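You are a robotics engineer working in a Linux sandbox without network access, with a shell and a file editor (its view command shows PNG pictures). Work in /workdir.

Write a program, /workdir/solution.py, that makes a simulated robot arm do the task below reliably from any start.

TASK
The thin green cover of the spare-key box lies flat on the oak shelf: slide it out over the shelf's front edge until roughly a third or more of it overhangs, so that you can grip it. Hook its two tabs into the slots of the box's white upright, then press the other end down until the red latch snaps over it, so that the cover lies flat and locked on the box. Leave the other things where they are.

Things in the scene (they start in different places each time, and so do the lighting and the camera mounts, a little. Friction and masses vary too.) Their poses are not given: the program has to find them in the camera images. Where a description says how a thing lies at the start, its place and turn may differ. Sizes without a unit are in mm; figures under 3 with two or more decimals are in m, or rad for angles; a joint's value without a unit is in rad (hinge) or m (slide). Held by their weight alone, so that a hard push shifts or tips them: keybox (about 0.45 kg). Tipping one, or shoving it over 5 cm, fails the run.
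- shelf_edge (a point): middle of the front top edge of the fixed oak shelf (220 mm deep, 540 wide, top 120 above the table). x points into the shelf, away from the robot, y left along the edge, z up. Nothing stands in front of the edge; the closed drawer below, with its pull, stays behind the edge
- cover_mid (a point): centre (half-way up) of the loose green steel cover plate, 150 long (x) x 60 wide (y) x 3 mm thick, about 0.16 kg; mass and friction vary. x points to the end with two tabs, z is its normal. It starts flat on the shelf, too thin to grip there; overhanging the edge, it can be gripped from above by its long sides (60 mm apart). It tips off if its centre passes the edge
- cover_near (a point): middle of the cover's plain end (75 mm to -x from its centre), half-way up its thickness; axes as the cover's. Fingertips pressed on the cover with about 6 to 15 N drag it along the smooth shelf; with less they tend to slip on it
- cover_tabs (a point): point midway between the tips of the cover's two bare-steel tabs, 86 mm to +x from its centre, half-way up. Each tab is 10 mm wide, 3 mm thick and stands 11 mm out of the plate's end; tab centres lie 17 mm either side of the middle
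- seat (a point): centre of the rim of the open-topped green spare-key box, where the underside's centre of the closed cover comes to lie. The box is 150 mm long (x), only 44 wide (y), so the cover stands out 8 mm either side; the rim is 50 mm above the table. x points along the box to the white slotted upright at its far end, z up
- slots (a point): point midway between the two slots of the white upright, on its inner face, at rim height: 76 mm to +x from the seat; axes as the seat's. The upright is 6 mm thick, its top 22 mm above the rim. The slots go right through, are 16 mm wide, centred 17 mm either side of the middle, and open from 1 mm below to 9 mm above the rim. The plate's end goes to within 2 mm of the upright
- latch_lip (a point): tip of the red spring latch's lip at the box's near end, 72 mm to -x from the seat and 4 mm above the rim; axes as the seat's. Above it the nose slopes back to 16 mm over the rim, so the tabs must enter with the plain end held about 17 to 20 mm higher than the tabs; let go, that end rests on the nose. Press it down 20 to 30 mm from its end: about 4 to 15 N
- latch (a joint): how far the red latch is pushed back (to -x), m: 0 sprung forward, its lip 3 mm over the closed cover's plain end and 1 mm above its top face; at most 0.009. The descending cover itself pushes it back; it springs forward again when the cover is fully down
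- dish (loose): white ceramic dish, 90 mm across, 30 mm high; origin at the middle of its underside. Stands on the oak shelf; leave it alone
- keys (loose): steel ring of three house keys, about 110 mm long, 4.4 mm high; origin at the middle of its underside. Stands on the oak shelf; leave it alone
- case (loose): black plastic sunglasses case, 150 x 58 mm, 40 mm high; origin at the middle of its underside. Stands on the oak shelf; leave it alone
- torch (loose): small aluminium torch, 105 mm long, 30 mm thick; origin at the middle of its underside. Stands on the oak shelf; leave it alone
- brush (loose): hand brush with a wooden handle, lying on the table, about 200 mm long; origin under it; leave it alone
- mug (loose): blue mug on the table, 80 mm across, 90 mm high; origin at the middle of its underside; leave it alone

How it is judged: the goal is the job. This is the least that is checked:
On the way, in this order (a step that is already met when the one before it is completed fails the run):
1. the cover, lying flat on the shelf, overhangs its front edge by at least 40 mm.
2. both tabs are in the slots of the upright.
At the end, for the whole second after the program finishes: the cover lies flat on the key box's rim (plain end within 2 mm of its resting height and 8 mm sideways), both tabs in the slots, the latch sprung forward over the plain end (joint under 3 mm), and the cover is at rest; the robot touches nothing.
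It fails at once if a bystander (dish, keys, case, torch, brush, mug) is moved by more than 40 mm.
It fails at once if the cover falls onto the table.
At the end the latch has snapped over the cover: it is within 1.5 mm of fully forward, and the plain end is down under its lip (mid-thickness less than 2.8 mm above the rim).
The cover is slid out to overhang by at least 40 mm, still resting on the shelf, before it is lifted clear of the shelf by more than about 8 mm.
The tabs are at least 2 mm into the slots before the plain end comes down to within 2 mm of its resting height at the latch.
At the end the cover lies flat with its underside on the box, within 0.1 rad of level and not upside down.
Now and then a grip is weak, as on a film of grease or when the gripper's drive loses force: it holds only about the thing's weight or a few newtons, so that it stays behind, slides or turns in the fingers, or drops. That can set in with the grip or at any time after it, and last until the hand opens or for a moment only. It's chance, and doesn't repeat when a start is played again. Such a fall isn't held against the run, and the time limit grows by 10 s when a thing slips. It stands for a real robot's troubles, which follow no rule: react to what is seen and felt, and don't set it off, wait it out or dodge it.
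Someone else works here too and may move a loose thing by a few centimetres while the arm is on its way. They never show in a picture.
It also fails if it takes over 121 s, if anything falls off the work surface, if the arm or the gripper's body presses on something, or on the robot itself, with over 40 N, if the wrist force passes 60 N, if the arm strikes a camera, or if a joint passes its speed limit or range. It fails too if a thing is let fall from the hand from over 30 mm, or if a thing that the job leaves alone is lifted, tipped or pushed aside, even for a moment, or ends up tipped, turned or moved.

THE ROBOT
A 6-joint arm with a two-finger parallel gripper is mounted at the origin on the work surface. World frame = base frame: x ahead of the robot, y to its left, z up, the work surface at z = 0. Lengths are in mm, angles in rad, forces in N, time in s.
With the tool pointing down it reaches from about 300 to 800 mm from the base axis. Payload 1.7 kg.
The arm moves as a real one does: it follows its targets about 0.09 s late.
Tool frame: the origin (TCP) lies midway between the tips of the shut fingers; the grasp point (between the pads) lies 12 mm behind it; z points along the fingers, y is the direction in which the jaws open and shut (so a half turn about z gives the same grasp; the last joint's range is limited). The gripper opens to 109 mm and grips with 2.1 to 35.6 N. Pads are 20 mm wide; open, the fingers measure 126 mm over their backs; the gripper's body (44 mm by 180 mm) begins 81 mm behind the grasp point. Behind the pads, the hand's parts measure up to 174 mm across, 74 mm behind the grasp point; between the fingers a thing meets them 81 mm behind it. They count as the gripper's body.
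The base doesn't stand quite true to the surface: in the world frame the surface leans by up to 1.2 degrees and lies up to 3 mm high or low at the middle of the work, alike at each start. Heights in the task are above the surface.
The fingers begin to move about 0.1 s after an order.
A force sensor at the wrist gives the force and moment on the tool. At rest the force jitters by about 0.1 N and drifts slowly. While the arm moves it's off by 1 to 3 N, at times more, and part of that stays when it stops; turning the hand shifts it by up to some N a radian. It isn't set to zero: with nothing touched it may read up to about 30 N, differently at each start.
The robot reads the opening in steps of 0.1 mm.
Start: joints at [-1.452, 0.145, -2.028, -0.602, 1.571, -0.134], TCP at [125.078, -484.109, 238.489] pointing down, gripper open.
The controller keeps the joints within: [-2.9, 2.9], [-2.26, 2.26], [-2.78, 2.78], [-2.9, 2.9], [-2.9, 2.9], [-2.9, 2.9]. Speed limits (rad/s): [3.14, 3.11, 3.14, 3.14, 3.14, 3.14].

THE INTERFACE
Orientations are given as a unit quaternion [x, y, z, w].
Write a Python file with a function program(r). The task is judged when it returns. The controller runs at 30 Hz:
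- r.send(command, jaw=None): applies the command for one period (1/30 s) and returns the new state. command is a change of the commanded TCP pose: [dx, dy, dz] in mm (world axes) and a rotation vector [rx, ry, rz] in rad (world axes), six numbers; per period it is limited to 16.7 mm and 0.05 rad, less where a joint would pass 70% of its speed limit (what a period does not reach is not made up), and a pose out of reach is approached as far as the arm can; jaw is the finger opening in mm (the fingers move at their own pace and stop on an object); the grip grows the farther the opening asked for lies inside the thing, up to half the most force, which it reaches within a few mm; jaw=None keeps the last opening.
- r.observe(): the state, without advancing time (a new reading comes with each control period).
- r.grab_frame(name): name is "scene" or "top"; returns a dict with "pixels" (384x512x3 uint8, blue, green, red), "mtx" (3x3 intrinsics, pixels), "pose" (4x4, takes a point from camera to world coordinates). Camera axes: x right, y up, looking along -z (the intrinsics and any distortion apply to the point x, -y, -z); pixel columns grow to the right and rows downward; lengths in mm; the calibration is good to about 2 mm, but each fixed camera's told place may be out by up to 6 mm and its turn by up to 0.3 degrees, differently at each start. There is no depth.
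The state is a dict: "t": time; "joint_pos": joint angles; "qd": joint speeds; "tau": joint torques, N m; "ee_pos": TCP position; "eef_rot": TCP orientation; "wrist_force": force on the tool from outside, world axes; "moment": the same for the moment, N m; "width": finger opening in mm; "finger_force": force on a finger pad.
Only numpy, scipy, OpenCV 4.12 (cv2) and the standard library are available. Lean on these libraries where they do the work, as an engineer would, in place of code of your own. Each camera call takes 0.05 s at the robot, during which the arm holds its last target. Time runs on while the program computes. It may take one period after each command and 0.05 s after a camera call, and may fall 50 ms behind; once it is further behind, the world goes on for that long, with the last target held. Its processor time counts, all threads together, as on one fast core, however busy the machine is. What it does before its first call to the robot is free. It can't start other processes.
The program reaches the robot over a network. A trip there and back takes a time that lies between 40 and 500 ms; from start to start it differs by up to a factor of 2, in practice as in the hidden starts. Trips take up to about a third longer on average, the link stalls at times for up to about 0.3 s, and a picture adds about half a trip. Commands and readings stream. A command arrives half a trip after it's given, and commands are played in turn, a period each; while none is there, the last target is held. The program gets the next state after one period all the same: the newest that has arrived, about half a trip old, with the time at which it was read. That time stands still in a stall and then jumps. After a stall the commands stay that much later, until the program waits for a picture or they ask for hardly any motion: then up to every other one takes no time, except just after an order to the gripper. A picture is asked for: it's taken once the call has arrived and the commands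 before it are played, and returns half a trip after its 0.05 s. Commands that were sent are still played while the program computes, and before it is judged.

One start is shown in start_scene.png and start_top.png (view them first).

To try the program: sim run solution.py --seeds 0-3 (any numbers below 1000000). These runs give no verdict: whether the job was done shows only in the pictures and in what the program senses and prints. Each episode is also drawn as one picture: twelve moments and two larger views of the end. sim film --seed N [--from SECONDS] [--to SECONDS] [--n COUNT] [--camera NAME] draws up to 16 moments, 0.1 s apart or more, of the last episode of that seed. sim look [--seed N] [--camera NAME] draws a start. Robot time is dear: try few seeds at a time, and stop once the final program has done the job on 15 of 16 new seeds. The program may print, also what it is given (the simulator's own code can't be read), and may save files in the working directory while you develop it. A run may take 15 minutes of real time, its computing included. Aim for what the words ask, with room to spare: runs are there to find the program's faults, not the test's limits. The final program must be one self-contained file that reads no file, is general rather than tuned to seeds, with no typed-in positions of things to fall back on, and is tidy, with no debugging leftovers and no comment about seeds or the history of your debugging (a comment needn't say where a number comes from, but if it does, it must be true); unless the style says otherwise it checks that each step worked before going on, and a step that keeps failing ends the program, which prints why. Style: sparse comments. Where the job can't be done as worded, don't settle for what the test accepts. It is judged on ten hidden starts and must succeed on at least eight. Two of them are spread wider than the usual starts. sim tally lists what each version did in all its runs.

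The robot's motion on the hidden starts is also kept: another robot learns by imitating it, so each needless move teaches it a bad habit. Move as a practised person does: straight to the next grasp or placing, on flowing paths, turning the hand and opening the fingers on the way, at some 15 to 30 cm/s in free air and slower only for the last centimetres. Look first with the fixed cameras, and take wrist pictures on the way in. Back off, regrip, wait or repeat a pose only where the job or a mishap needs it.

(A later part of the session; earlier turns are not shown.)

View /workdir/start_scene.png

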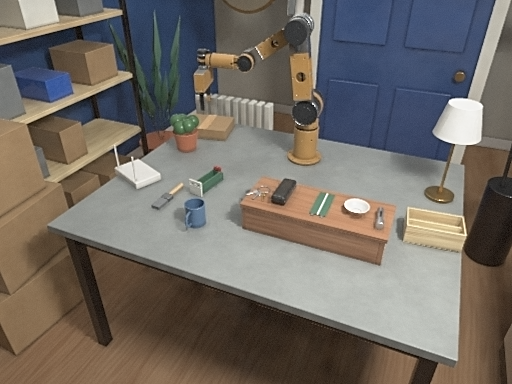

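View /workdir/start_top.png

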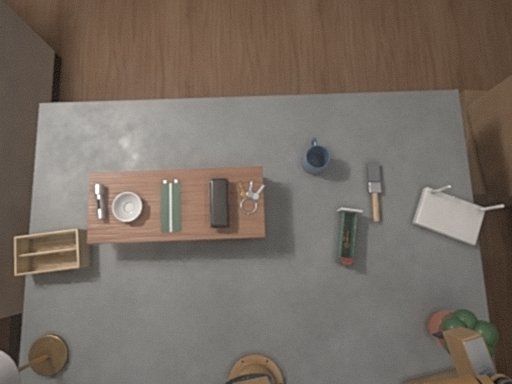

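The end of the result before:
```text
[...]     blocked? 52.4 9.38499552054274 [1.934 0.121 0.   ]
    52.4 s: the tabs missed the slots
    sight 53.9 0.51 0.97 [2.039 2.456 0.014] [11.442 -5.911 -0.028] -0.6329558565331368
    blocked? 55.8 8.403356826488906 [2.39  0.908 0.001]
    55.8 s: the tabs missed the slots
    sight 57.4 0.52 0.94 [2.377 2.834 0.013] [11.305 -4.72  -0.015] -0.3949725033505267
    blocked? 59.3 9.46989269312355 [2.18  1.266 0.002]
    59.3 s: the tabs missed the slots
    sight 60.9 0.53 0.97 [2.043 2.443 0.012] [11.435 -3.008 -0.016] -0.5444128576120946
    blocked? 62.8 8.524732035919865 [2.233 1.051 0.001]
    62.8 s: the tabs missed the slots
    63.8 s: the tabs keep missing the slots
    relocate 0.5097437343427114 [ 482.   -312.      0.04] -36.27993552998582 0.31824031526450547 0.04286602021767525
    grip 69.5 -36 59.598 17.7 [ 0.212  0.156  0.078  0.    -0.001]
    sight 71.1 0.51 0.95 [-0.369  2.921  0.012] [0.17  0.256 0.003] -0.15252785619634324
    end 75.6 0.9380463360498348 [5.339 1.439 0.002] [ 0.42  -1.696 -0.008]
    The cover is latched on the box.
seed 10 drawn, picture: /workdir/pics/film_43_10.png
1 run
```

```bash
cd /workdir/dev && cat show.py; python3 show.py 10 48 57; cd ..; sim film --seed 10 --from 48.5 --to 53 --n 12
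```

View /tmp/p.png

View /tmp/a.png

```text
import sys,pickle; sys.path.insert(0,'/workdir')
from plot import *
from solution import TABLE_ROT,TABLE_ORIGIN,TOOL_DOWN,Rotation,turn
def raw(seed):
    L=dict(s=[],f=[]); fh=open(f'/workdir/data/seed{seed}.pkl','rb')
    while True:
        try: k,x=pickle.load(fh); L[k].append(x)
        except Exception: return L
def load(seed):
    L=raw(seed); S=L['s']; g=lambda k:np.array([s[k] for s in S]); b=TABLE_ROT.inv()
    e=(b*Rotation.from_quat(g('eef_rot'))*TOOL_DOWN.inv()).as_euler('ZYX'); H=Rotation.from_euler('z',e[:,:1]).inv()
    p=b.apply(g('ee_pos')-TABLE_ORIGIN)
    return dict(L=L,t=g('t'),p=p,e=e,F=H.apply(b.apply(g('wrist_force'))),M=H.apply(b.apply(g('moment'))),Fw=b.apply(g('wrist_force')),Mw=b.apply(g('moment')),H=H,w=g('width'),ff=g('finger_force'),c=g('c'))
if __name__=='__main__':
    d=load(sys.argv[1]); t=d['t']; a,b=(float(sys.argv[2]),float(sys.argv[3])) if len(sys.argv)>2 else (0,999)
    m=(t>a)&(t<b); i=np.flatnonzero(m)[0]
    F=d['H'].apply(d['Fw']-d['Fw'][i:i+5].mean(0));M=d['H'].apply(d['Mw']-d['Mw'][i:i+5].mean(0))
    v=np.linalg.norm(d['c'][:,:3],axis=1)*30
    plot([('speed',t[m],v[m]),('z',t[m],d['p'][m,2]),('ypr',t[m],d['e'][m]),('F',t[m],F[m]),('M',t[m],M[m]),('w,ff',t[m],np.c_[d['w'],d['ff']][m])],H=200)
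    ims=[]
    for n,f,s in d['L']['f'][2:]:
        P=s['ee_pos']+[40,0,0]; T=f['pose'];K=f['mtx'];c=(P-T[:3,3])@T[:3,:3];u=int(K[0,2]+K[0,0]*c[0]/-c[2]);v=int(K[1,2]+K[1,1]*c[1]/c[2])
        im=cv2.resize(cv2.getRectSubPix(f['pixels'],(96,96),(u,v)),None,fx=5,fy=5,interpolation=2); cv2.putText(im,'%s %.1f'%(n,s['t']),(5,20),0,.6,(0,255,255)); ims.append(im)
    while len(ims)%4: ims.append(ims[0]*0)
    cv2.imwrite('/tmp/a.png',np.vstack([np.hstack(ims[i:i+4]) for i in range(0,len(ims),4)]))
picture: /workdir/pics/part_2_10.png
```

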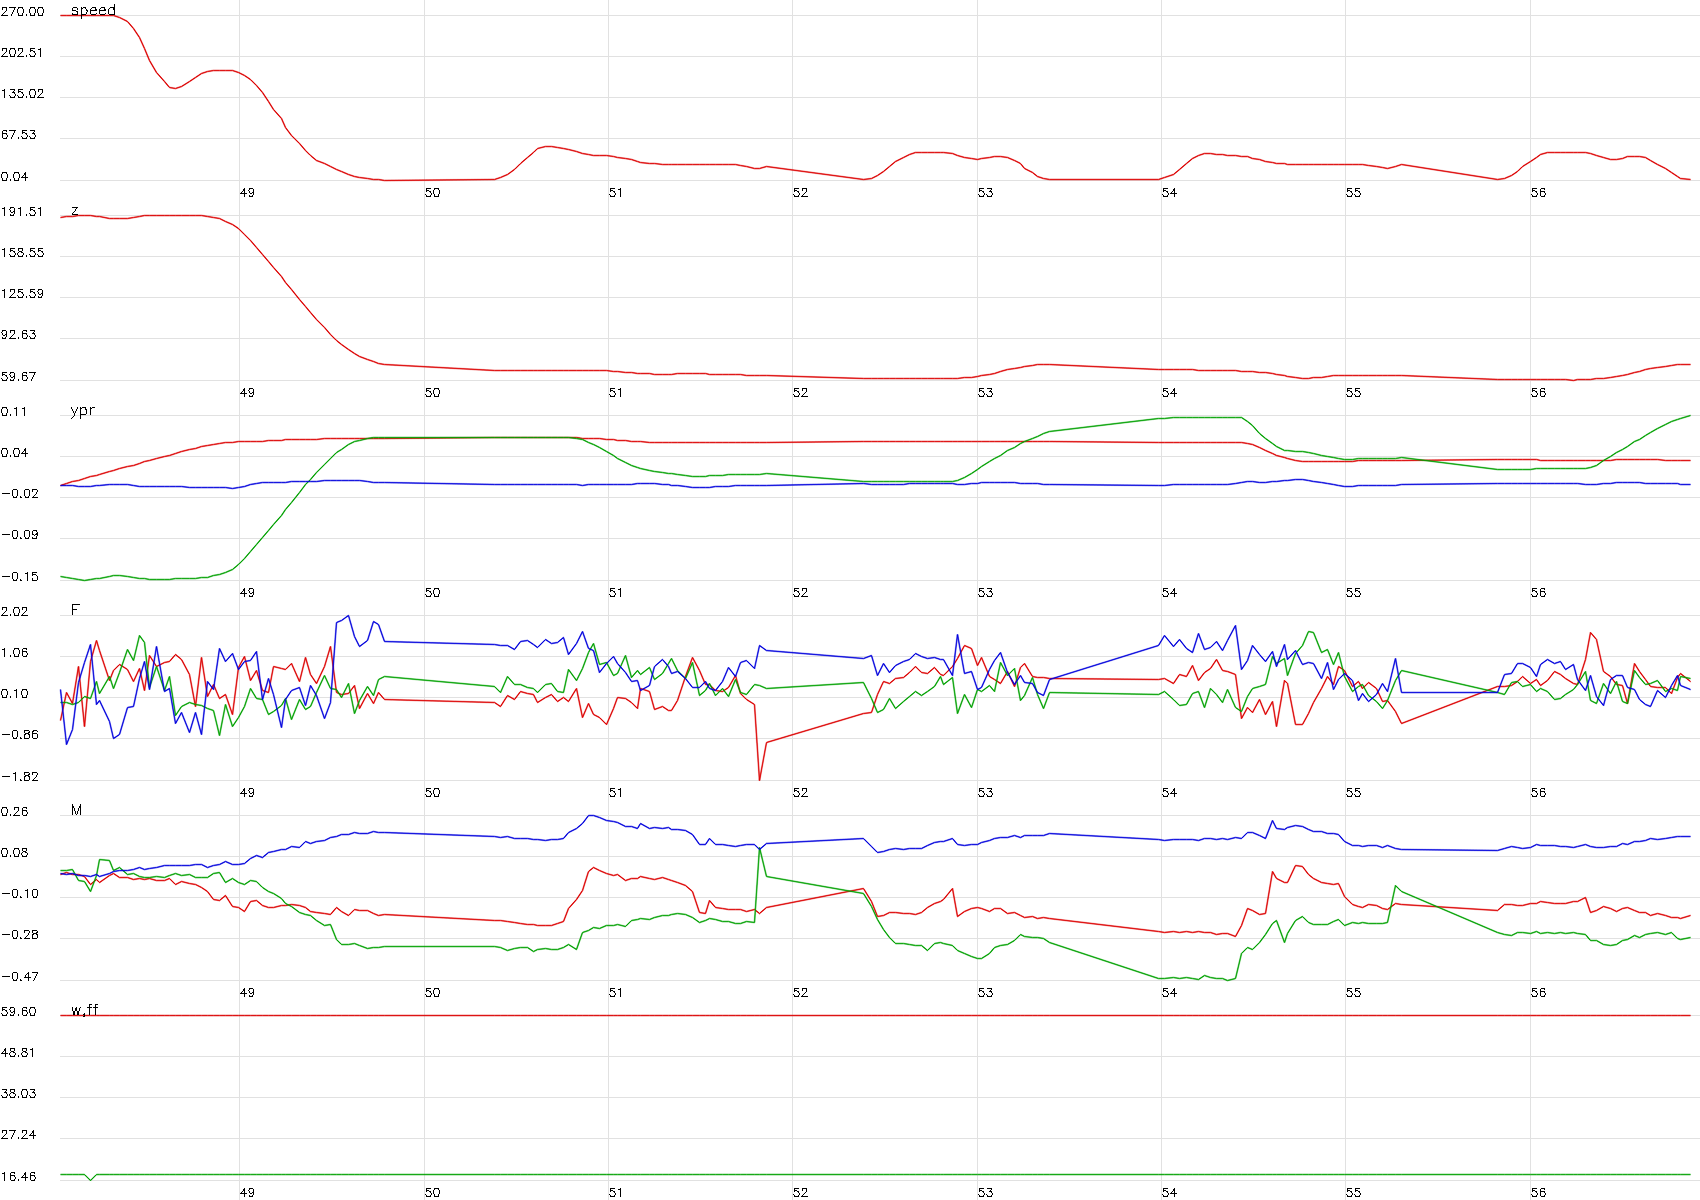

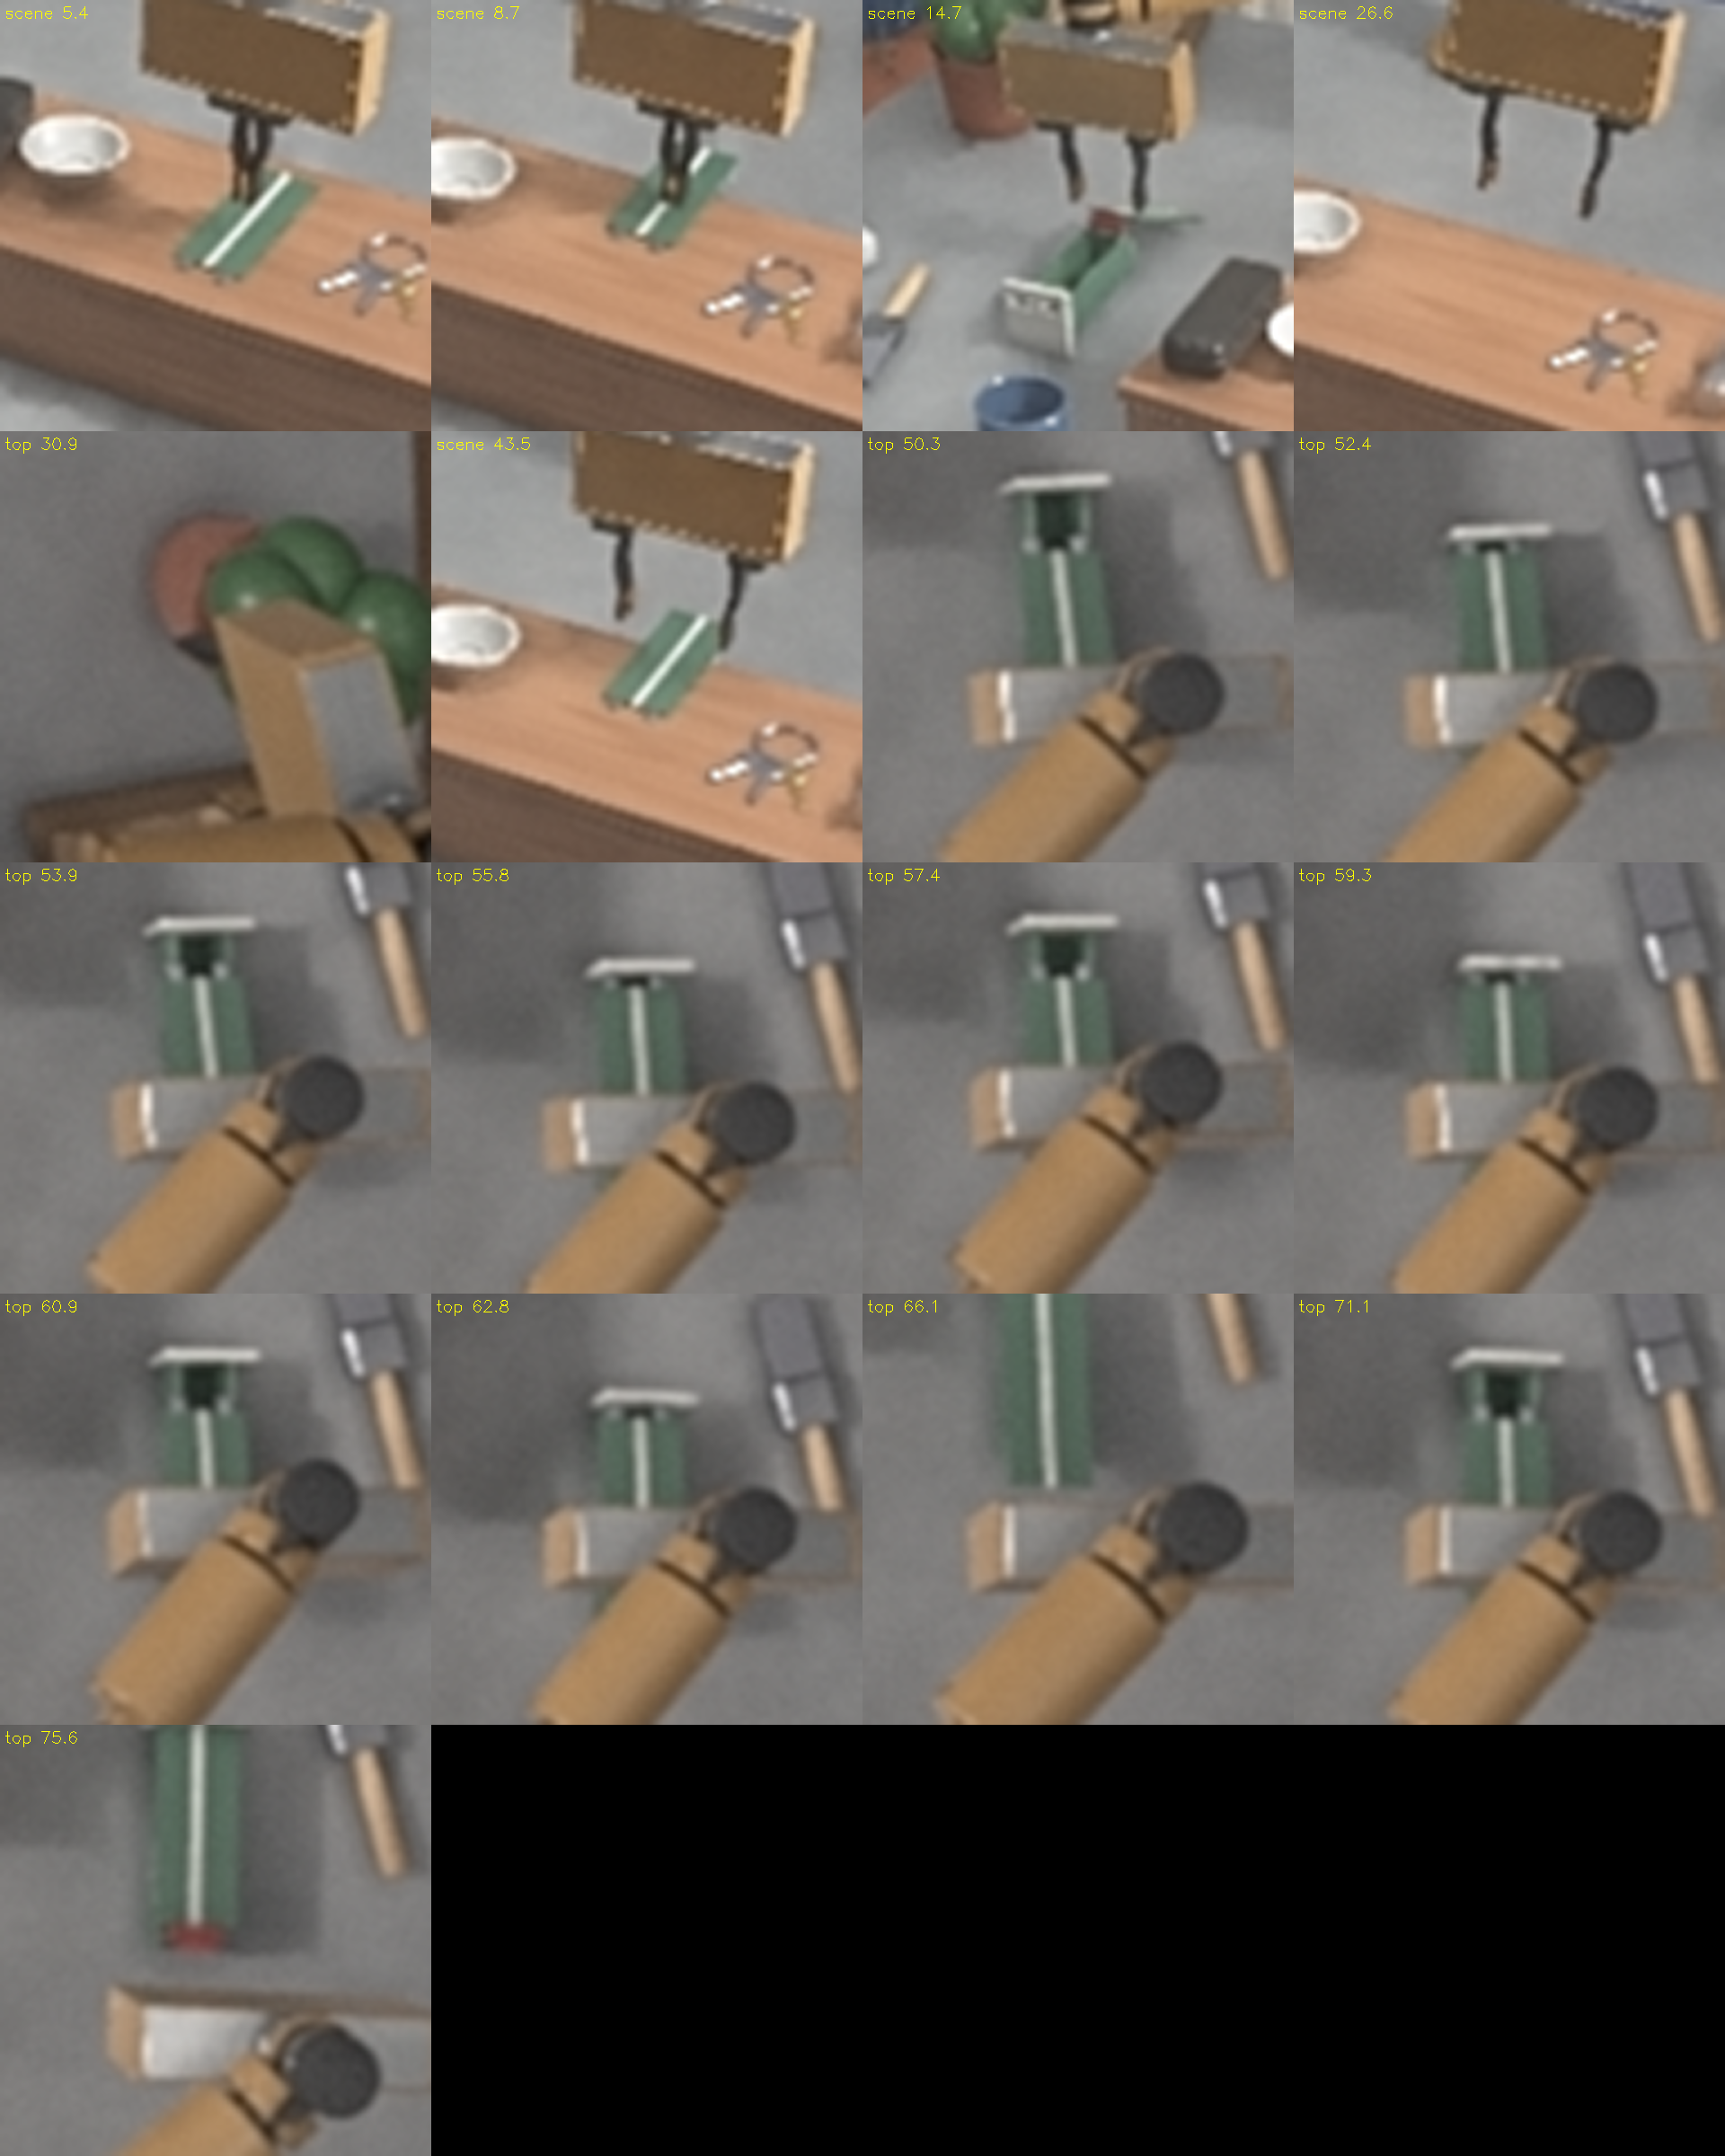

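```bash
cd /workdir/dev && cp ../data/seed10.pkl ../data/seed1010.pkl; python3 - <<'E'
from show import *
np.set_printoptions(precision=3,suppress=True,linewidth=200)
d=load(1010);t=d['t']
i=np.flatnonzero(t>45.3)[0]
F=d['H'].apply(d['Fw']-d['Fw'][i:i+5].mean(0));M=d['H'].apply(d['Mw']-d['Mw'][i:i+5].mean(0))
for k in np.flatnonzero((t>45.6)&(t<53.5)):
    if t[k]>47.9 or k%3==0: print('%.2f'%t[k],d['p'][k].round(1),d['e'][k],F[k].round(1),M[k],round(M[k,1]+1.1*(d['e'][k,1]+.15),3),round(d['ff'][k],1))
E
```

View /workdir/pics/part_2_10.png

```text
45.62 [501.7 183.7 114.1] [-0.08 -0.15  0.  ] [ 0.2 -0.   0.2] [-0.     0.007  0.002] 0.007 0.0
45.73 [501.7 183.7 114.1] [-0.08 -0.15  0.  ] [ 0.  -0.   0.1] [-0.001  0.    -0.   ] -0.0 0.0
45.82 [501.7 183.7 114.1] [-0.08 -0.15 -0.  ] [-0.2  0.2  0.1] [0.002 0.036 0.014] 0.036 17.8
45.91 [501.7 183.7 114.1] [-0.08 -0.15 -0.  ] [-0.1  0.1 -0.1] [0.011 0.005 0.012] 0.004 17.8
46.02 [501.7 183.7 114.1] [-0.08 -0.15 -0.  ] [ 0.1  0.2 -0.1] [0.012 0.002 0.018] 0.002 17.8
46.12 [501.7 183.7 114.1] [-0.08 -0.15 -0.  ] [ 0.3  0.1 -0. ] [0.015 0.002 0.018] 0.001 17.8
46.22 [501.7 183.5 114.1] [-0.08 -0.15 -0.  ] [-0.1  0.3 -0.1] [0.052 0.036 0.026] 0.036 17.8
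46.33 [501.8 183.3 114.1] [-0.08 -0.15 -0.  ] [-0.   0.2  0.1] [0.061 0.046 0.033] 0.046 17.8
46.42 [501.1 183.1 114.8] [-0.08  -0.148 -0.001] [ 0.1  0.3 -1.4] [0.013 0.026 0.002] 0.029 17.8
46.52 [499.4 182.6 119.2] [-0.08  -0.142 -0.003] [ 0.   0.2 -1.9] [0.002 0.1   0.012] 0.108 17.8
46.62 [499.1 182.3 130.4] [-0.08  -0.143 -0.003] [-0.1 -0.2 -2.1] [-0.     0.099 -0.003] 0.107 17.8
46.72 [499.7 182.2 141.8] [-0.08  -0.145 -0.002] [ 0.5 -0.4 -1.7] [ 0.008  0.091 -0.01 ] 0.096 17.8
46.83 [500.  182.  155.3] [-0.08  -0.146 -0.002] [ 0.5 -0.6 -1.6] [ 0.006  0.093 -0.001] 0.097 17.8
46.92 [499.9 181.7 166.2] [-0.08  -0.147 -0.001] [-0.   0.3 -1.2] [0.042 0.102 0.009] 0.105 17.8
47.02 [499.2 178.2 176.8] [-0.077 -0.149 -0.002] [-0.2  0.6 -2.3] [0.041 0.154 0.006] 0.156 17.8
47.11 [499.7 169.7 186.2] [-0.073 -0.155  0.   ] [ 0.4  0.9 -1.2] [0.098 0.036 0.013] 0.03 17.8
47.22 [494.8 150.  189.8] [-0.066 -0.153 -0.001] [ 0.   1.2 -1. ] [0.068 0.058 0.017] 0.055 17.8
47.33 [487.1 123.3 188.7] [-0.058 -0.145 -0.003] [-0.8 -0.4 -0.9] [0.005 0.09  0.016] 0.096 17.8
47.42 [481.6  99.  188.7] [-0.051 -0.144 -0.002] [-0.  -0.  -1.1] [-0.016  0.097  0.036] 0.103 17.8
47.52 [475.6  72.5 188.6] [-0.043 -0.144 -0.002] [ 0.1  0.4 -1. ] [-0.026  0.076  0.024] 0.083 17.8
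47.62 [469.   44.  188.6] [-0.035 -0.144 -0.002] [-0.2  0.9 -2.3] [-0.029  0.074  0.037] 0.08 17.8
47.72 [463.5  19.9 188.7] [-0.027 -0.144 -0.001] [-0.8 -0.1 -1.5] [-0.029  0.068  0.045] 0.074 17.8
47.83 [457.   -8.6 188.7] [-0.018 -0.144 -0.001] [ 0.   0.7 -2.2] [-0.036  0.069  0.051] 0.075 17.8
47.91 [452.  -30.5 188.7] [-0.011 -0.144 -0.001] [-0.4 -0.7 -1.9] [-0.026  0.067  0.061] 0.074 17.8
47.96 [449.1 -43.6 189. ] [-0.007 -0.145 -0.001] [-0.4 -0.6 -1.3] [-0.045  0.076  0.071] 0.082 17.8
47.98 [447.8 -50.3 189.1] [-0.005 -0.146 -0.001] [-0.6 -1.1 -1.1] [-0.038  0.077  0.069] 0.082 17.8
48.02 [445.6 -61.3 189.6] [-0.002 -0.147 -0.001] [-1.  -0.4 -1.4] [-0.043  0.068  0.08 ] 0.071 17.8
48.06 [443.9 -70.2 190. ] [ 0.001 -0.149 -0.002] [-0.4 -0.4 -2.6] [-0.035  0.07   0.077] 0.071 17.8
48.09 [442.3 -79.1 190.5] [ 0.004 -0.151 -0.002] [-0.6 -0.5 -2.3] [-0.044  0.075  0.081] 0.074 17.8
48.12 [440.6 -88.1 191. ] [ 0.007 -0.153 -0.003] [ 0.2 -0.4 -1.2] [-0.044  0.027  0.07 ] 0.024 17.8
48.16 [438.7 -96.9 191.1] [ 0.009 -0.153 -0.003] [-1.1 -0.3 -0.7] [-0.055  0.023  0.071] 0.02 17.8
48.19 [ 436.3 -105.6  190.8] [ 0.012 -0.153 -0.003] [ 0.4 -0.3 -0.3] [-0.09  -0.023  0.067] -0.025 16.5
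48.23 [ 433.8 -114.1  190.3] [ 0.015 -0.152 -0.003] [ 0.8  0.1 -1.7] [-0.066  0.049  0.077] 0.048 17.8
48.24 [ 432.4 -118.3  189.9] [ 0.016 -0.15  -0.002] [ 0.6 -0.2 -1.6] [-0.079  0.118  0.068] 0.118 17.8
48.29 [ 428.  -130.8  188.6] [ 0.02  -0.147 -0.001] [-0.1  0.2 -2.1] [-0.05   0.113  0.08 ] 0.116 17.8
48.32 [ 426.2 -137.2  188.4] [ 0.022 -0.146 -0.   ] [ 0.1 -0.1 -2.5] [-0.038  0.069  0.087] 0.073 17.8
48.35 [ 424.1 -145.9  188.5] [ 0.025 -0.147 -0.   ] [ 0.3  0.3 -2.4] [-0.059  0.082  0.095] 0.086 17.8
48.39 [ 421.7 -156.9  189.1] [ 0.028 -0.148 -0.001] [ 0.2  0.8 -1.8] [-0.056  0.053  0.093] 0.055 17.8
48.42 [ 419.9 -165.7  189.8] [ 0.031 -0.149 -0.002] [-0.1  0.6 -1.8] [-0.064  0.058  0.098] 0.059 17.8
48.46 [ 418.1 -174.6  190.6] [ 0.034 -0.151 -0.003] [ 0.2  1.2 -1.1] [-0.061  0.043  0.105] 0.042 17.8
48.48 [ 416.7 -181.2  191. ] [ 0.036 -0.151 -0.003] [-0.3  1.  -0.7] [-0.066  0.039  0.097] 0.038 17.8
48.51 [ 415.3 -187.8  191.3] [ 0.038 -0.152 -0.004] [ 0.5 -0.  -1.4] [-0.062  0.039  0.101] 0.037 17.8
48.55 [ 412.8 -198.8  191.5] [ 0.042 -0.152 -0.004] [ 0.2  0.4 -0.4] [-0.067  0.045  0.106] 0.043 17.8
48.59 [ 410.3 -209.7  191.5] [ 0.045 -0.152 -0.004] [ 0.3 -0.1 -1.4] [-0.071  0.041  0.116] 0.039 17.8
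48.62 [ 408.8 -216.3  191.5] [ 0.047 -0.152 -0.004] [ 0.3  0.2 -1.3] [-0.059  0.049  0.117] 0.046 17.8
48.65 [ 406.8 -225.   191.4] [ 0.05  -0.152 -0.004] [ 0.5 -0.7 -2.2] [-0.085  0.056  0.115] 0.055 17.8
48.68 [ 404.8 -233.8  191.4] [ 0.052 -0.152 -0.004] [ 0.4 -0.5 -1.9] [-0.074  0.051  0.113] 0.05 17.8
48.73 [ 402.3 -244.6  191.3] [ 0.056 -0.151 -0.004] [ 0.  -0.4 -2.4] [-0.082  0.053  0.115] 0.052 17.8
48.76 [ 400.3 -253.2  191.2] [ 0.058 -0.151 -0.005] [-0.7 -0.4 -1.9] [-0.084  0.041  0.121] 0.041 17.8
48.79 [ 398.4 -261.6  191. ] [ 0.06  -0.15  -0.005] [ 0.4 -0.4 -2.4] [-0.097  0.042  0.121] 0.042 17.8
48.83 [ 396.6 -269.5  190.5] [ 0.062 -0.149 -0.005] [-0.5 -0.5 -1.2] [-0.118  0.042  0.108] 0.043 17.8
48.86 [ 395.  -277.   189.7] [ 0.064 -0.147 -0.006] [-0.2 -0.5 -1.4] [-0.15   0.06   0.114] 0.064 17.8
48.89 [ 393.6 -283.6  188.4] [ 0.065 -0.145 -0.006] [-0.5 -1.1 -0.4] [-0.159  0.063  0.119] 0.069 17.8
48.92 [ 392.5 -289.4  186.6] [ 0.067 -0.142 -0.005] [-0.4 -0.4 -0.7] [-0.133  0.019  0.133] 0.028 17.8
48.96 [ 391.3 -294.5  184.1] [ 0.068 -0.136 -0.006] [-0.9 -0.9 -0.5] [-0.183  0.036  0.118] 0.051 17.8
48.99 [ 390.2 -298.5  180.7] [ 0.068 -0.129 -0.005] [ 0.2 -0.7 -0.9] [-0.189  0.02   0.121] 0.043 17.8
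49.02 [ 389.2 -301.3  176.3] [ 0.069 -0.12  -0.003] [ 0.5 -0.5 -0.7] [-0.207  0.009  0.124] 0.042 17.8
49.06 [ 388.1 -303.   171. ] [ 0.069 -0.108 -0.   ] [-0.1 -0.  -0.7] [-0.161  0.028  0.148] 0.074 17.8
49.09 [ 387.2 -304.4  165.5] [ 0.069 -0.097  0.002] [ 0.1 -0.3 -0.5] [-0.158  0.024  0.157] 0.082 17.8
49.12 [ 386.4 -305.8  160. ] [ 0.069 -0.085  0.002] [-0.3 -0.3 -1.6] [-0.178 -0.002  0.151] 0.069 17.8
49.16 [ 385.9 -306.7  154.3] [ 0.071 -0.074  0.002] [-0.4 -0.6 -1.1] [-0.185 -0.019  0.171] 0.064 17.8
49.18 [ 385.7 -307.1  149.9] [ 0.071 -0.065  0.003] [ 0.2 -0.6 -1.5] [-0.187 -0.028  0.175] 0.065 17.8
49.23 [ 385.6 -307.3  142.4] [ 0.071 -0.05   0.003] [ 0.2 -0.4 -2.3] [-0.176 -0.052  0.185] 0.058 17.8
49.25 [ 385.5 -307.2  137.8] [ 0.071 -0.041  0.004] [ 0.1 -0.3 -1.6] [-0.179 -0.075  0.187] 0.045 17.8
49.28 [ 385.5 -307.1  131.7] [ 0.071 -0.028  0.004] [ 0.3 -0.8 -1.4] [-0.172 -0.087  0.201] 0.047 17.8
49.33 [ 385.5 -307.   124.1] [ 0.072 -0.013  0.004] [-0.1 -0.3 -1.3] [-0.18  -0.112  0.195] 0.039 17.8
49.36 [ 385.6 -306.9  118.2] [ 0.072 -0.001  0.005] [ 0.4 -0.5 -1.8] [-0.188 -0.122  0.219] 0.042 17.8
49.38 [ 385.6 -306.8  113.8] [0.072 0.008 0.005] [ 0.  -0.5 -1.3] [-0.202 -0.126  0.213] 0.048 17.8
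49.42 [ 385.6 -306.7  108. ] [0.073 0.019 0.005] [-0.2 -0.1 -1.5] [-0.209 -0.146  0.221] 0.04 17.8
49.46 [ 385.6 -306.6  101.2] [0.073 0.032 0.006] [ 0.2  0.3 -2. ] [-0.213 -0.169  0.223] 0.032 17.8
49.49 [ 385.6 -306.6   96.1] [0.073 0.042 0.006] [ 0.7 -0.  -1.7] [-0.218 -0.166  0.24 ] 0.046 17.8
49.52 [ 385.6 -306.5   91.4] [0.073 0.051 0.006] [-0.4 -0.1  0.2] [-0.189 -0.23   0.245] -0.01 17.8
49.55 [ 385.7 -306.5   88.3] [0.073 0.056 0.006] [-0.4 -0.3  0.2] [-0.204 -0.254  0.252] -0.028 17.8
49.59 [ 385.9 -306.6   83.7] [0.073 0.063 0.006] [-0.4  0.1  0.4] [-0.22  -0.255  0.253] -0.02 17.8
49.62 [ 385.9 -306.6   80.5] [0.073 0.068 0.006] [-0.2 -0.6 -0.1] [-0.198 -0.249  0.263] -0.01 17.8
49.65 [ 386.1 -306.7   78.5] [0.073 0.071 0.006] [-0.8 -0.3 -0.4] [-0.2   -0.257  0.255] -0.014 17.8
49.69 [ 386.6 -306.9   75.8] [0.073 0.073 0.004] [-0.4  0.  -0.2] [-0.202 -0.272  0.256] -0.026 17.8
49.73 [ 387.  -307.    74.1] [0.073 0.075 0.004] [-0.6 -0.2  0.2] [-0.214 -0.267  0.263] -0.02 17.8
49.75 [ 387.3 -307.1   73. ] [0.073 0.075 0.003] [-0.4  0.2  0.1] [-0.222 -0.267  0.262] -0.019 17.8
49.78 [ 387.6 -307.2   71.8] [0.073 0.075 0.002] [-0.5  0.2 -0.2] [-0.217 -0.264  0.26 ] -0.016 17.8
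50.38 [ 389.4 -307.2   67.6] [ 0.074  0.074 -0.   ] [-0.6 -0.  -0.3] [-0.245 -0.263  0.241] -0.017 17.8
50.42 [ 389.4 -307.2   67.6] [ 0.074  0.074 -0.   ] [-0.7 -0.1 -0.4] [-0.245 -0.269  0.24 ] -0.022 17.8
50.45 [ 389.4 -307.2   67.6] [ 0.074  0.074 -0.   ] [-0.5  0.2 -0.3] [-0.248 -0.28   0.241] -0.033 17.8
50.49 [ 389.4 -307.2   67.5] [ 0.074  0.074 -0.   ] [-0.6  0.1 -0.4] [-0.252 -0.272  0.235] -0.026 17.8
50.52 [ 389.4 -307.2   67.5] [ 0.074  0.074 -0.   ] [-0.4  0.1 -0.3] [-0.256 -0.265  0.234] -0.018 17.8
50.56 [ 389.4 -307.2   67.5] [ 0.074  0.074 -0.   ] [-0.4 -0.  -0.2] [-0.26  -0.266  0.234] -0.019 17.8
50.59 [ 389.4 -307.1   67.5] [ 0.074  0.074 -0.   ] [-0.4 -0.  -0.3] [-0.26  -0.284  0.231] -0.037 17.8
50.62 [ 389.4 -307.1   67.5] [ 0.074  0.074 -0.   ] [-0.6 -0.1 -0.4] [-0.266 -0.277  0.229] -0.031 17.8
50.66 [ 389.4 -307.1   67.4] [ 0.074  0.074 -0.   ] [-0.5  0.1 -0.2] [-0.267 -0.273  0.225] -0.026 17.8
50.69 [ 389.4 -307.1   67.4] [ 0.074  0.074 -0.   ] [-0.4  0.1 -0.3] [-0.266 -0.278  0.229] -0.031 17.8
50.73 [ 389.4 -307.1   67.4] [ 0.074  0.074 -0.   ] [-0.6 -0.1 -0.3] [-0.259 -0.277  0.232] -0.03 17.8
50.76 [ 389.4 -307.1   67.4] [ 0.074  0.075 -0.   ] [-0.5 -0.1 -0.2] [-0.248 -0.269  0.234] -0.022 17.8
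50.78 [ 389.5 -307.2   67.4] [ 0.074  0.074 -0.   ] [-0.6  0.4 -0.6] [-0.191 -0.255  0.261] -0.008 17.8
50.83 [ 389.7 -307.4   67.5] [ 0.074  0.074 -0.001] [-0.3  0.2 -0.3] [-0.15  -0.278  0.279] -0.032 17.8
50.86 [ 390.3 -307.5   67.5] [ 0.074  0.071 -0.001] [-1.   0.4 -0. ] [-0.111 -0.201  0.302] 0.043 17.8
50.89 [ 391.3 -307.5   67.4] [ 0.074  0.068 -0.001] [-0.6  0.8 -0.4] [-0.027 -0.192  0.335] 0.048 17.8
50.92 [ 392.2 -307.5   67.3] [ 0.073  0.065 -0.001] [-0.9  1.  -0.5] [-0.01  -0.178  0.338] 0.058 17.8
50.95 [ 393.6 -307.6   67.2] [ 0.073  0.06  -0.001] [-1.   0.5 -1. ] [-0.025 -0.183  0.327] 0.048 17.8
50.99 [ 395.6 -307.9   66.9] [ 0.072  0.052 -0.   ] [-1.1  0.6 -0.8] [-0.039 -0.172  0.313] 0.051 17.8
51.02 [ 397.3 -308.1   66.6] [ 0.071  0.046 -0.   ] [-0.8  0.3 -0.6] [-0.046 -0.168  0.309] 0.048 17.8
51.05 [ 398.6 -308.3   66.4] [ 0.071  0.042 -0.   ] [-0.5  0.3 -0.8] [-0.041 -0.168  0.303] 0.043 17.8
51.09 [ 400.7 -308.5   65.9] [0.07  0.035 0.   ] [-0.5  0.7 -1. ] [-0.069 -0.175  0.288] 0.029 17.8
51.12 [ 402.1 -308.7   65.5] [0.069 0.031 0.   ] [-0.6  0.2 -1.2] [-0.061 -0.149  0.286] 0.05 17.8
51.16 [ 403.6 -308.7   65.1] [0.068 0.027 0.001] [-0.8  0.4 -1.2] [-0.059 -0.145  0.28 ] 0.05 17.8
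51.17 [ 404.3 -308.8   65. ] [0.068 0.025 0.001] [-0.3  0.3 -1.4] [-0.05  -0.139  0.301] 0.053 17.8
51.23 [ 406.4 -308.9   64.6] [0.068 0.022 0.001] [-0.4  0.5 -1.3] [-0.06  -0.144  0.28 ] 0.045 17.8
51.25 [ 407.5 -308.9   64.4] [0.067 0.02  0.001] [-0.8  0.2 -0.8] [-0.065 -0.136  0.281] 0.051 17.8
51.29 [ 409.4 -308.9   64.3] [0.067 0.019 0.   ] [-0.7  0.3 -0.7] [-0.053 -0.124  0.277] 0.061 17.8
51.33 [ 411.  -309.    64.3] [ 0.067  0.018 -0.001] [-0.8  0.6 -0.8] [-0.065 -0.128  0.281] 0.056 17.8
51.34 [ 411.8 -309.    64.4] [ 0.067  0.017 -0.001] [-0.8  0.7 -1. ] [-0.069 -0.123  0.274] 0.06 17.8
51.38 [ 413.4 -309.2   64.5] [ 0.068  0.016 -0.002] [-0.6  0.4 -1. ] [-0.078 -0.119  0.275] 0.063 17.8
51.42 [ 415.4 -309.3   64.7] [ 0.068  0.014 -0.004] [-0.   0.2 -1.1] [-0.09  -0.12   0.271] 0.061 17.8
51.46 [ 417.3 -309.5   64.8] [ 0.068  0.013 -0.005] [ 0.4  0.6 -1.3] [-0.117 -0.134  0.253] 0.045 17.8
51.49 [ 418.5 -309.5   64.7] [ 0.068  0.012 -0.006] [ 0.1 -0.2 -1.3] [-0.211 -0.157  0.206] 0.022 17.8
51.52 [ 419.4 -309.3   64.5] [ 0.068  0.013 -0.005] [-0.2 -0.1 -1.2] [-0.213 -0.15   0.207] 0.03 17.8
51.55 [ 420.  -309.1   64.2] [ 0.068  0.014 -0.004] [-0.2  0.1 -1.3] [-0.156 -0.138  0.236] 0.042 17.8
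51.58 [ 420.7 -308.9   64. ] [ 0.068  0.014 -0.004] [-0.3 -0.2 -1.4] [-0.186 -0.144  0.208] 0.037 17.8
51.62 [ 421.5 -308.7   63.9] [ 0.068  0.015 -0.003] [-0.4 -0.  -1.2] [-0.192 -0.155  0.21 ] 0.026 17.8
51.65 [ 422.3 -308.6   63.8] [ 0.068  0.015 -0.003] [-0.3 -0.2 -0.9] [-0.195 -0.153  0.204] 0.029 17.8
51.69 [ 423.2 -308.4   63.7] [ 0.068  0.015 -0.002] [ 0.   0.2 -1.1] [-0.198 -0.164  0.2  ] 0.018 17.8
51.72 [ 423.8 -308.3   63.7] [ 0.068  0.015 -0.002] [-0.4 -0.1 -0.7] [-0.195 -0.162  0.203] 0.02 17.8
51.75 [ 424.5 -308.2   63.6] [ 0.068  0.016 -0.002] [-0.5 -0.2 -0.7] [-0.206 -0.155  0.206] 0.027 17.8
51.79 [ 425.4 -308.1   63.6] [ 0.067  0.016 -0.002] [-0.7  0.  -0.9] [-0.195 -0.156  0.208] 0.027 17.8
51.82 [ 425.9 -308.    63.5] [ 0.067  0.016 -0.002] [-2.4  0.  -0.3] [-0.213  0.173  0.184] 0.356 17.8
51.86 [ 426.9 -307.9   63.3] [ 0.067  0.017 -0.001] [-1.6 -0.  -0.5] [-0.189  0.045  0.21 ] 0.229 17.8
52.38 [ 436.4 -306.8   61. ] [0.068 0.004 0.001] [-0.9  0.1 -0.6] [-0.103 -0.029  0.235] 0.141 17.8
52.42 [ 436.4 -306.7   61.1] [0.068 0.004 0.   ] [-0.8 -0.3 -0.6] [-0.162 -0.085  0.198] 0.084 17.8
52.46 [ 436.3 -306.7   61. ] [0.068 0.004 0.   ] [-0.4 -0.6 -1. ] [-0.229 -0.145  0.173] 0.024 17.8
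52.49 [ 436.2 -306.6   61. ] [0.068 0.004 0.   ] [-0.1 -0.5 -0.8] [-0.224 -0.189  0.178] -0.02 17.8
52.52 [ 436.2 -306.5   60.9] [0.068 0.004 0.   ] [-0.2 -0.3 -1. ] [-0.211 -0.222  0.187] -0.053 17.8
52.56 [ 436.1 -306.4   60.9] [0.068 0.004 0.   ] [-0.1 -0.5 -0.8] [-0.211 -0.248  0.192] -0.078 17.8
52.60 [ 436.  -306.3   60.8] [0.068 0.004 0.001] [-0.  -0.3 -0.7] [-0.214 -0.252  0.187] -0.082 17.8
52.63 [ 435.9 -306.2   60.8] [0.069 0.004 0.001] [ 0.1 -0.2 -0.7] [-0.213 -0.256  0.19 ] -0.086 17.8
52.67 [ 435.8 -306.2   60.7] [0.069 0.004 0.001] [ 0.2 -0.1 -0.5] [-0.218 -0.258  0.189] -0.089 17.8
52.70 [ 435.8 -306.1   60.7] [0.069 0.004 0.001] [ 0.1 -0.2 -0.6] [-0.211 -0.258  0.189] -0.088 17.8
52.73 [ 435.7 -306.1   60.6] [0.069 0.004 0.001] [ 0.  -0.1 -0.7] [-0.187 -0.282  0.203] -0.113 17.8
52.77 [ 435.6 -306.2   60.6] [0.069 0.004 0.001] [ 0.2  0.  -0.6] [-0.17  -0.249  0.216] -0.079 17.8
52.80 [ 435.5 -306.2   60.6] [0.069 0.005 0.001] [ 0.   0.2 -0.7] [-0.159 -0.246  0.219] -0.076 17.8
52.82 [ 435.4 -306.3   60.6] [0.069 0.005 0.001] [ 0.   0.1 -0.7] [-0.154 -0.249  0.219] -0.079 17.8
52.87 [ 435.3 -306.5   60.7] [0.068 0.005 0.001] [ 0.2  0.2 -1. ] [-0.104 -0.258  0.236] -0.088 17.8
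52.89 [ 435.  -306.8   61.1] [ 0.068  0.006 -0.001] [ 0.4 -0.6 -0.1] [-0.226 -0.28   0.206] -0.109 17.8
52.93 [ 433.7 -306.8   61.3] [ 0.068  0.012 -0.   ] [ 0.7 -0.2 -1. ] [-0.205 -0.292  0.201] -0.114 17.8
52.97 [ 432.3 -306.5   61.6] [0.068 0.017 0.001] [ 0.6 -0.5 -1. ] [-0.19  -0.305  0.208] -0.121 17.8
53.00 [ 430.8 -306.4   62.3] [0.068 0.024 0.002] [ 0.2 -0.1 -1.4] [-0.186 -0.317  0.21 ] -0.126 17.8
53.02 [ 429.7 -306.3   62.9] [0.069 0.028 0.002] [ 0.4 -0.1 -1.3] [-0.193 -0.316  0.215] -0.12 17.8
53.07 [ 427.9 -306.3   64.3] [0.069 0.036 0.003] [-0.   0.  -0.9] [-0.205 -0.295  0.224] -0.09 17.8
53.09 [ 426.7 -306.3   65.1] [0.069 0.041 0.003] [-0.1 -0.1 -0.7] [-0.192 -0.268  0.233] -0.058 17.8
53.12 [ 425.4 -306.3   66.3] [0.069 0.047 0.003] [-0.2  0.6 -0.5] [-0.193 -0.259  0.239] -0.042 17.8
53.17 [ 423.9 -306.6   67.8] [0.069 0.054 0.003] [ 0.1  0.3 -1. ] [-0.212 -0.255  0.238] -0.031 17.8
53.20 [ 422.7 -306.9   68.9] [0.069 0.059 0.002] [-0.2  0.4 -1.3] [-0.207 -0.238  0.247] -0.008 17.8
53.23 [ 421.6 -307.2   69.9] [0.069 0.065 0.002] [ 0.2 -0.3 -1.1] [-0.221 -0.211  0.24 ] 0.026 17.8
53.26 [ 421.  -307.4   70.6] [0.068 0.068 0.002] [ 0.3 -0.2 -1.2] [-0.231 -0.22   0.246] 0.021 17.8
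53.30 [ 419.9 -307.8   71.6] [0.068 0.074 0.001] [-0.   0.2 -1.2] [-0.229 -0.224  0.245] 0.023 17.8
53.33 [ 419.3 -308.    72.1] [0.068 0.077 0.001] [-0.  -0.2 -1.4] [-0.237 -0.225  0.246] 0.025 17.8
53.36 [ 418.5 -308.2   72.4] [0.068 0.081 0.   ] [-0.  -0.5 -1.5] [-0.233 -0.229  0.247] 0.026 17.8
53.39 [ 417.7 -308.3   72.4] [ 0.068  0.085 -0.   ] [-0.1 -0.1 -1.2] [-0.235 -0.243  0.255] 0.015 17.8
```

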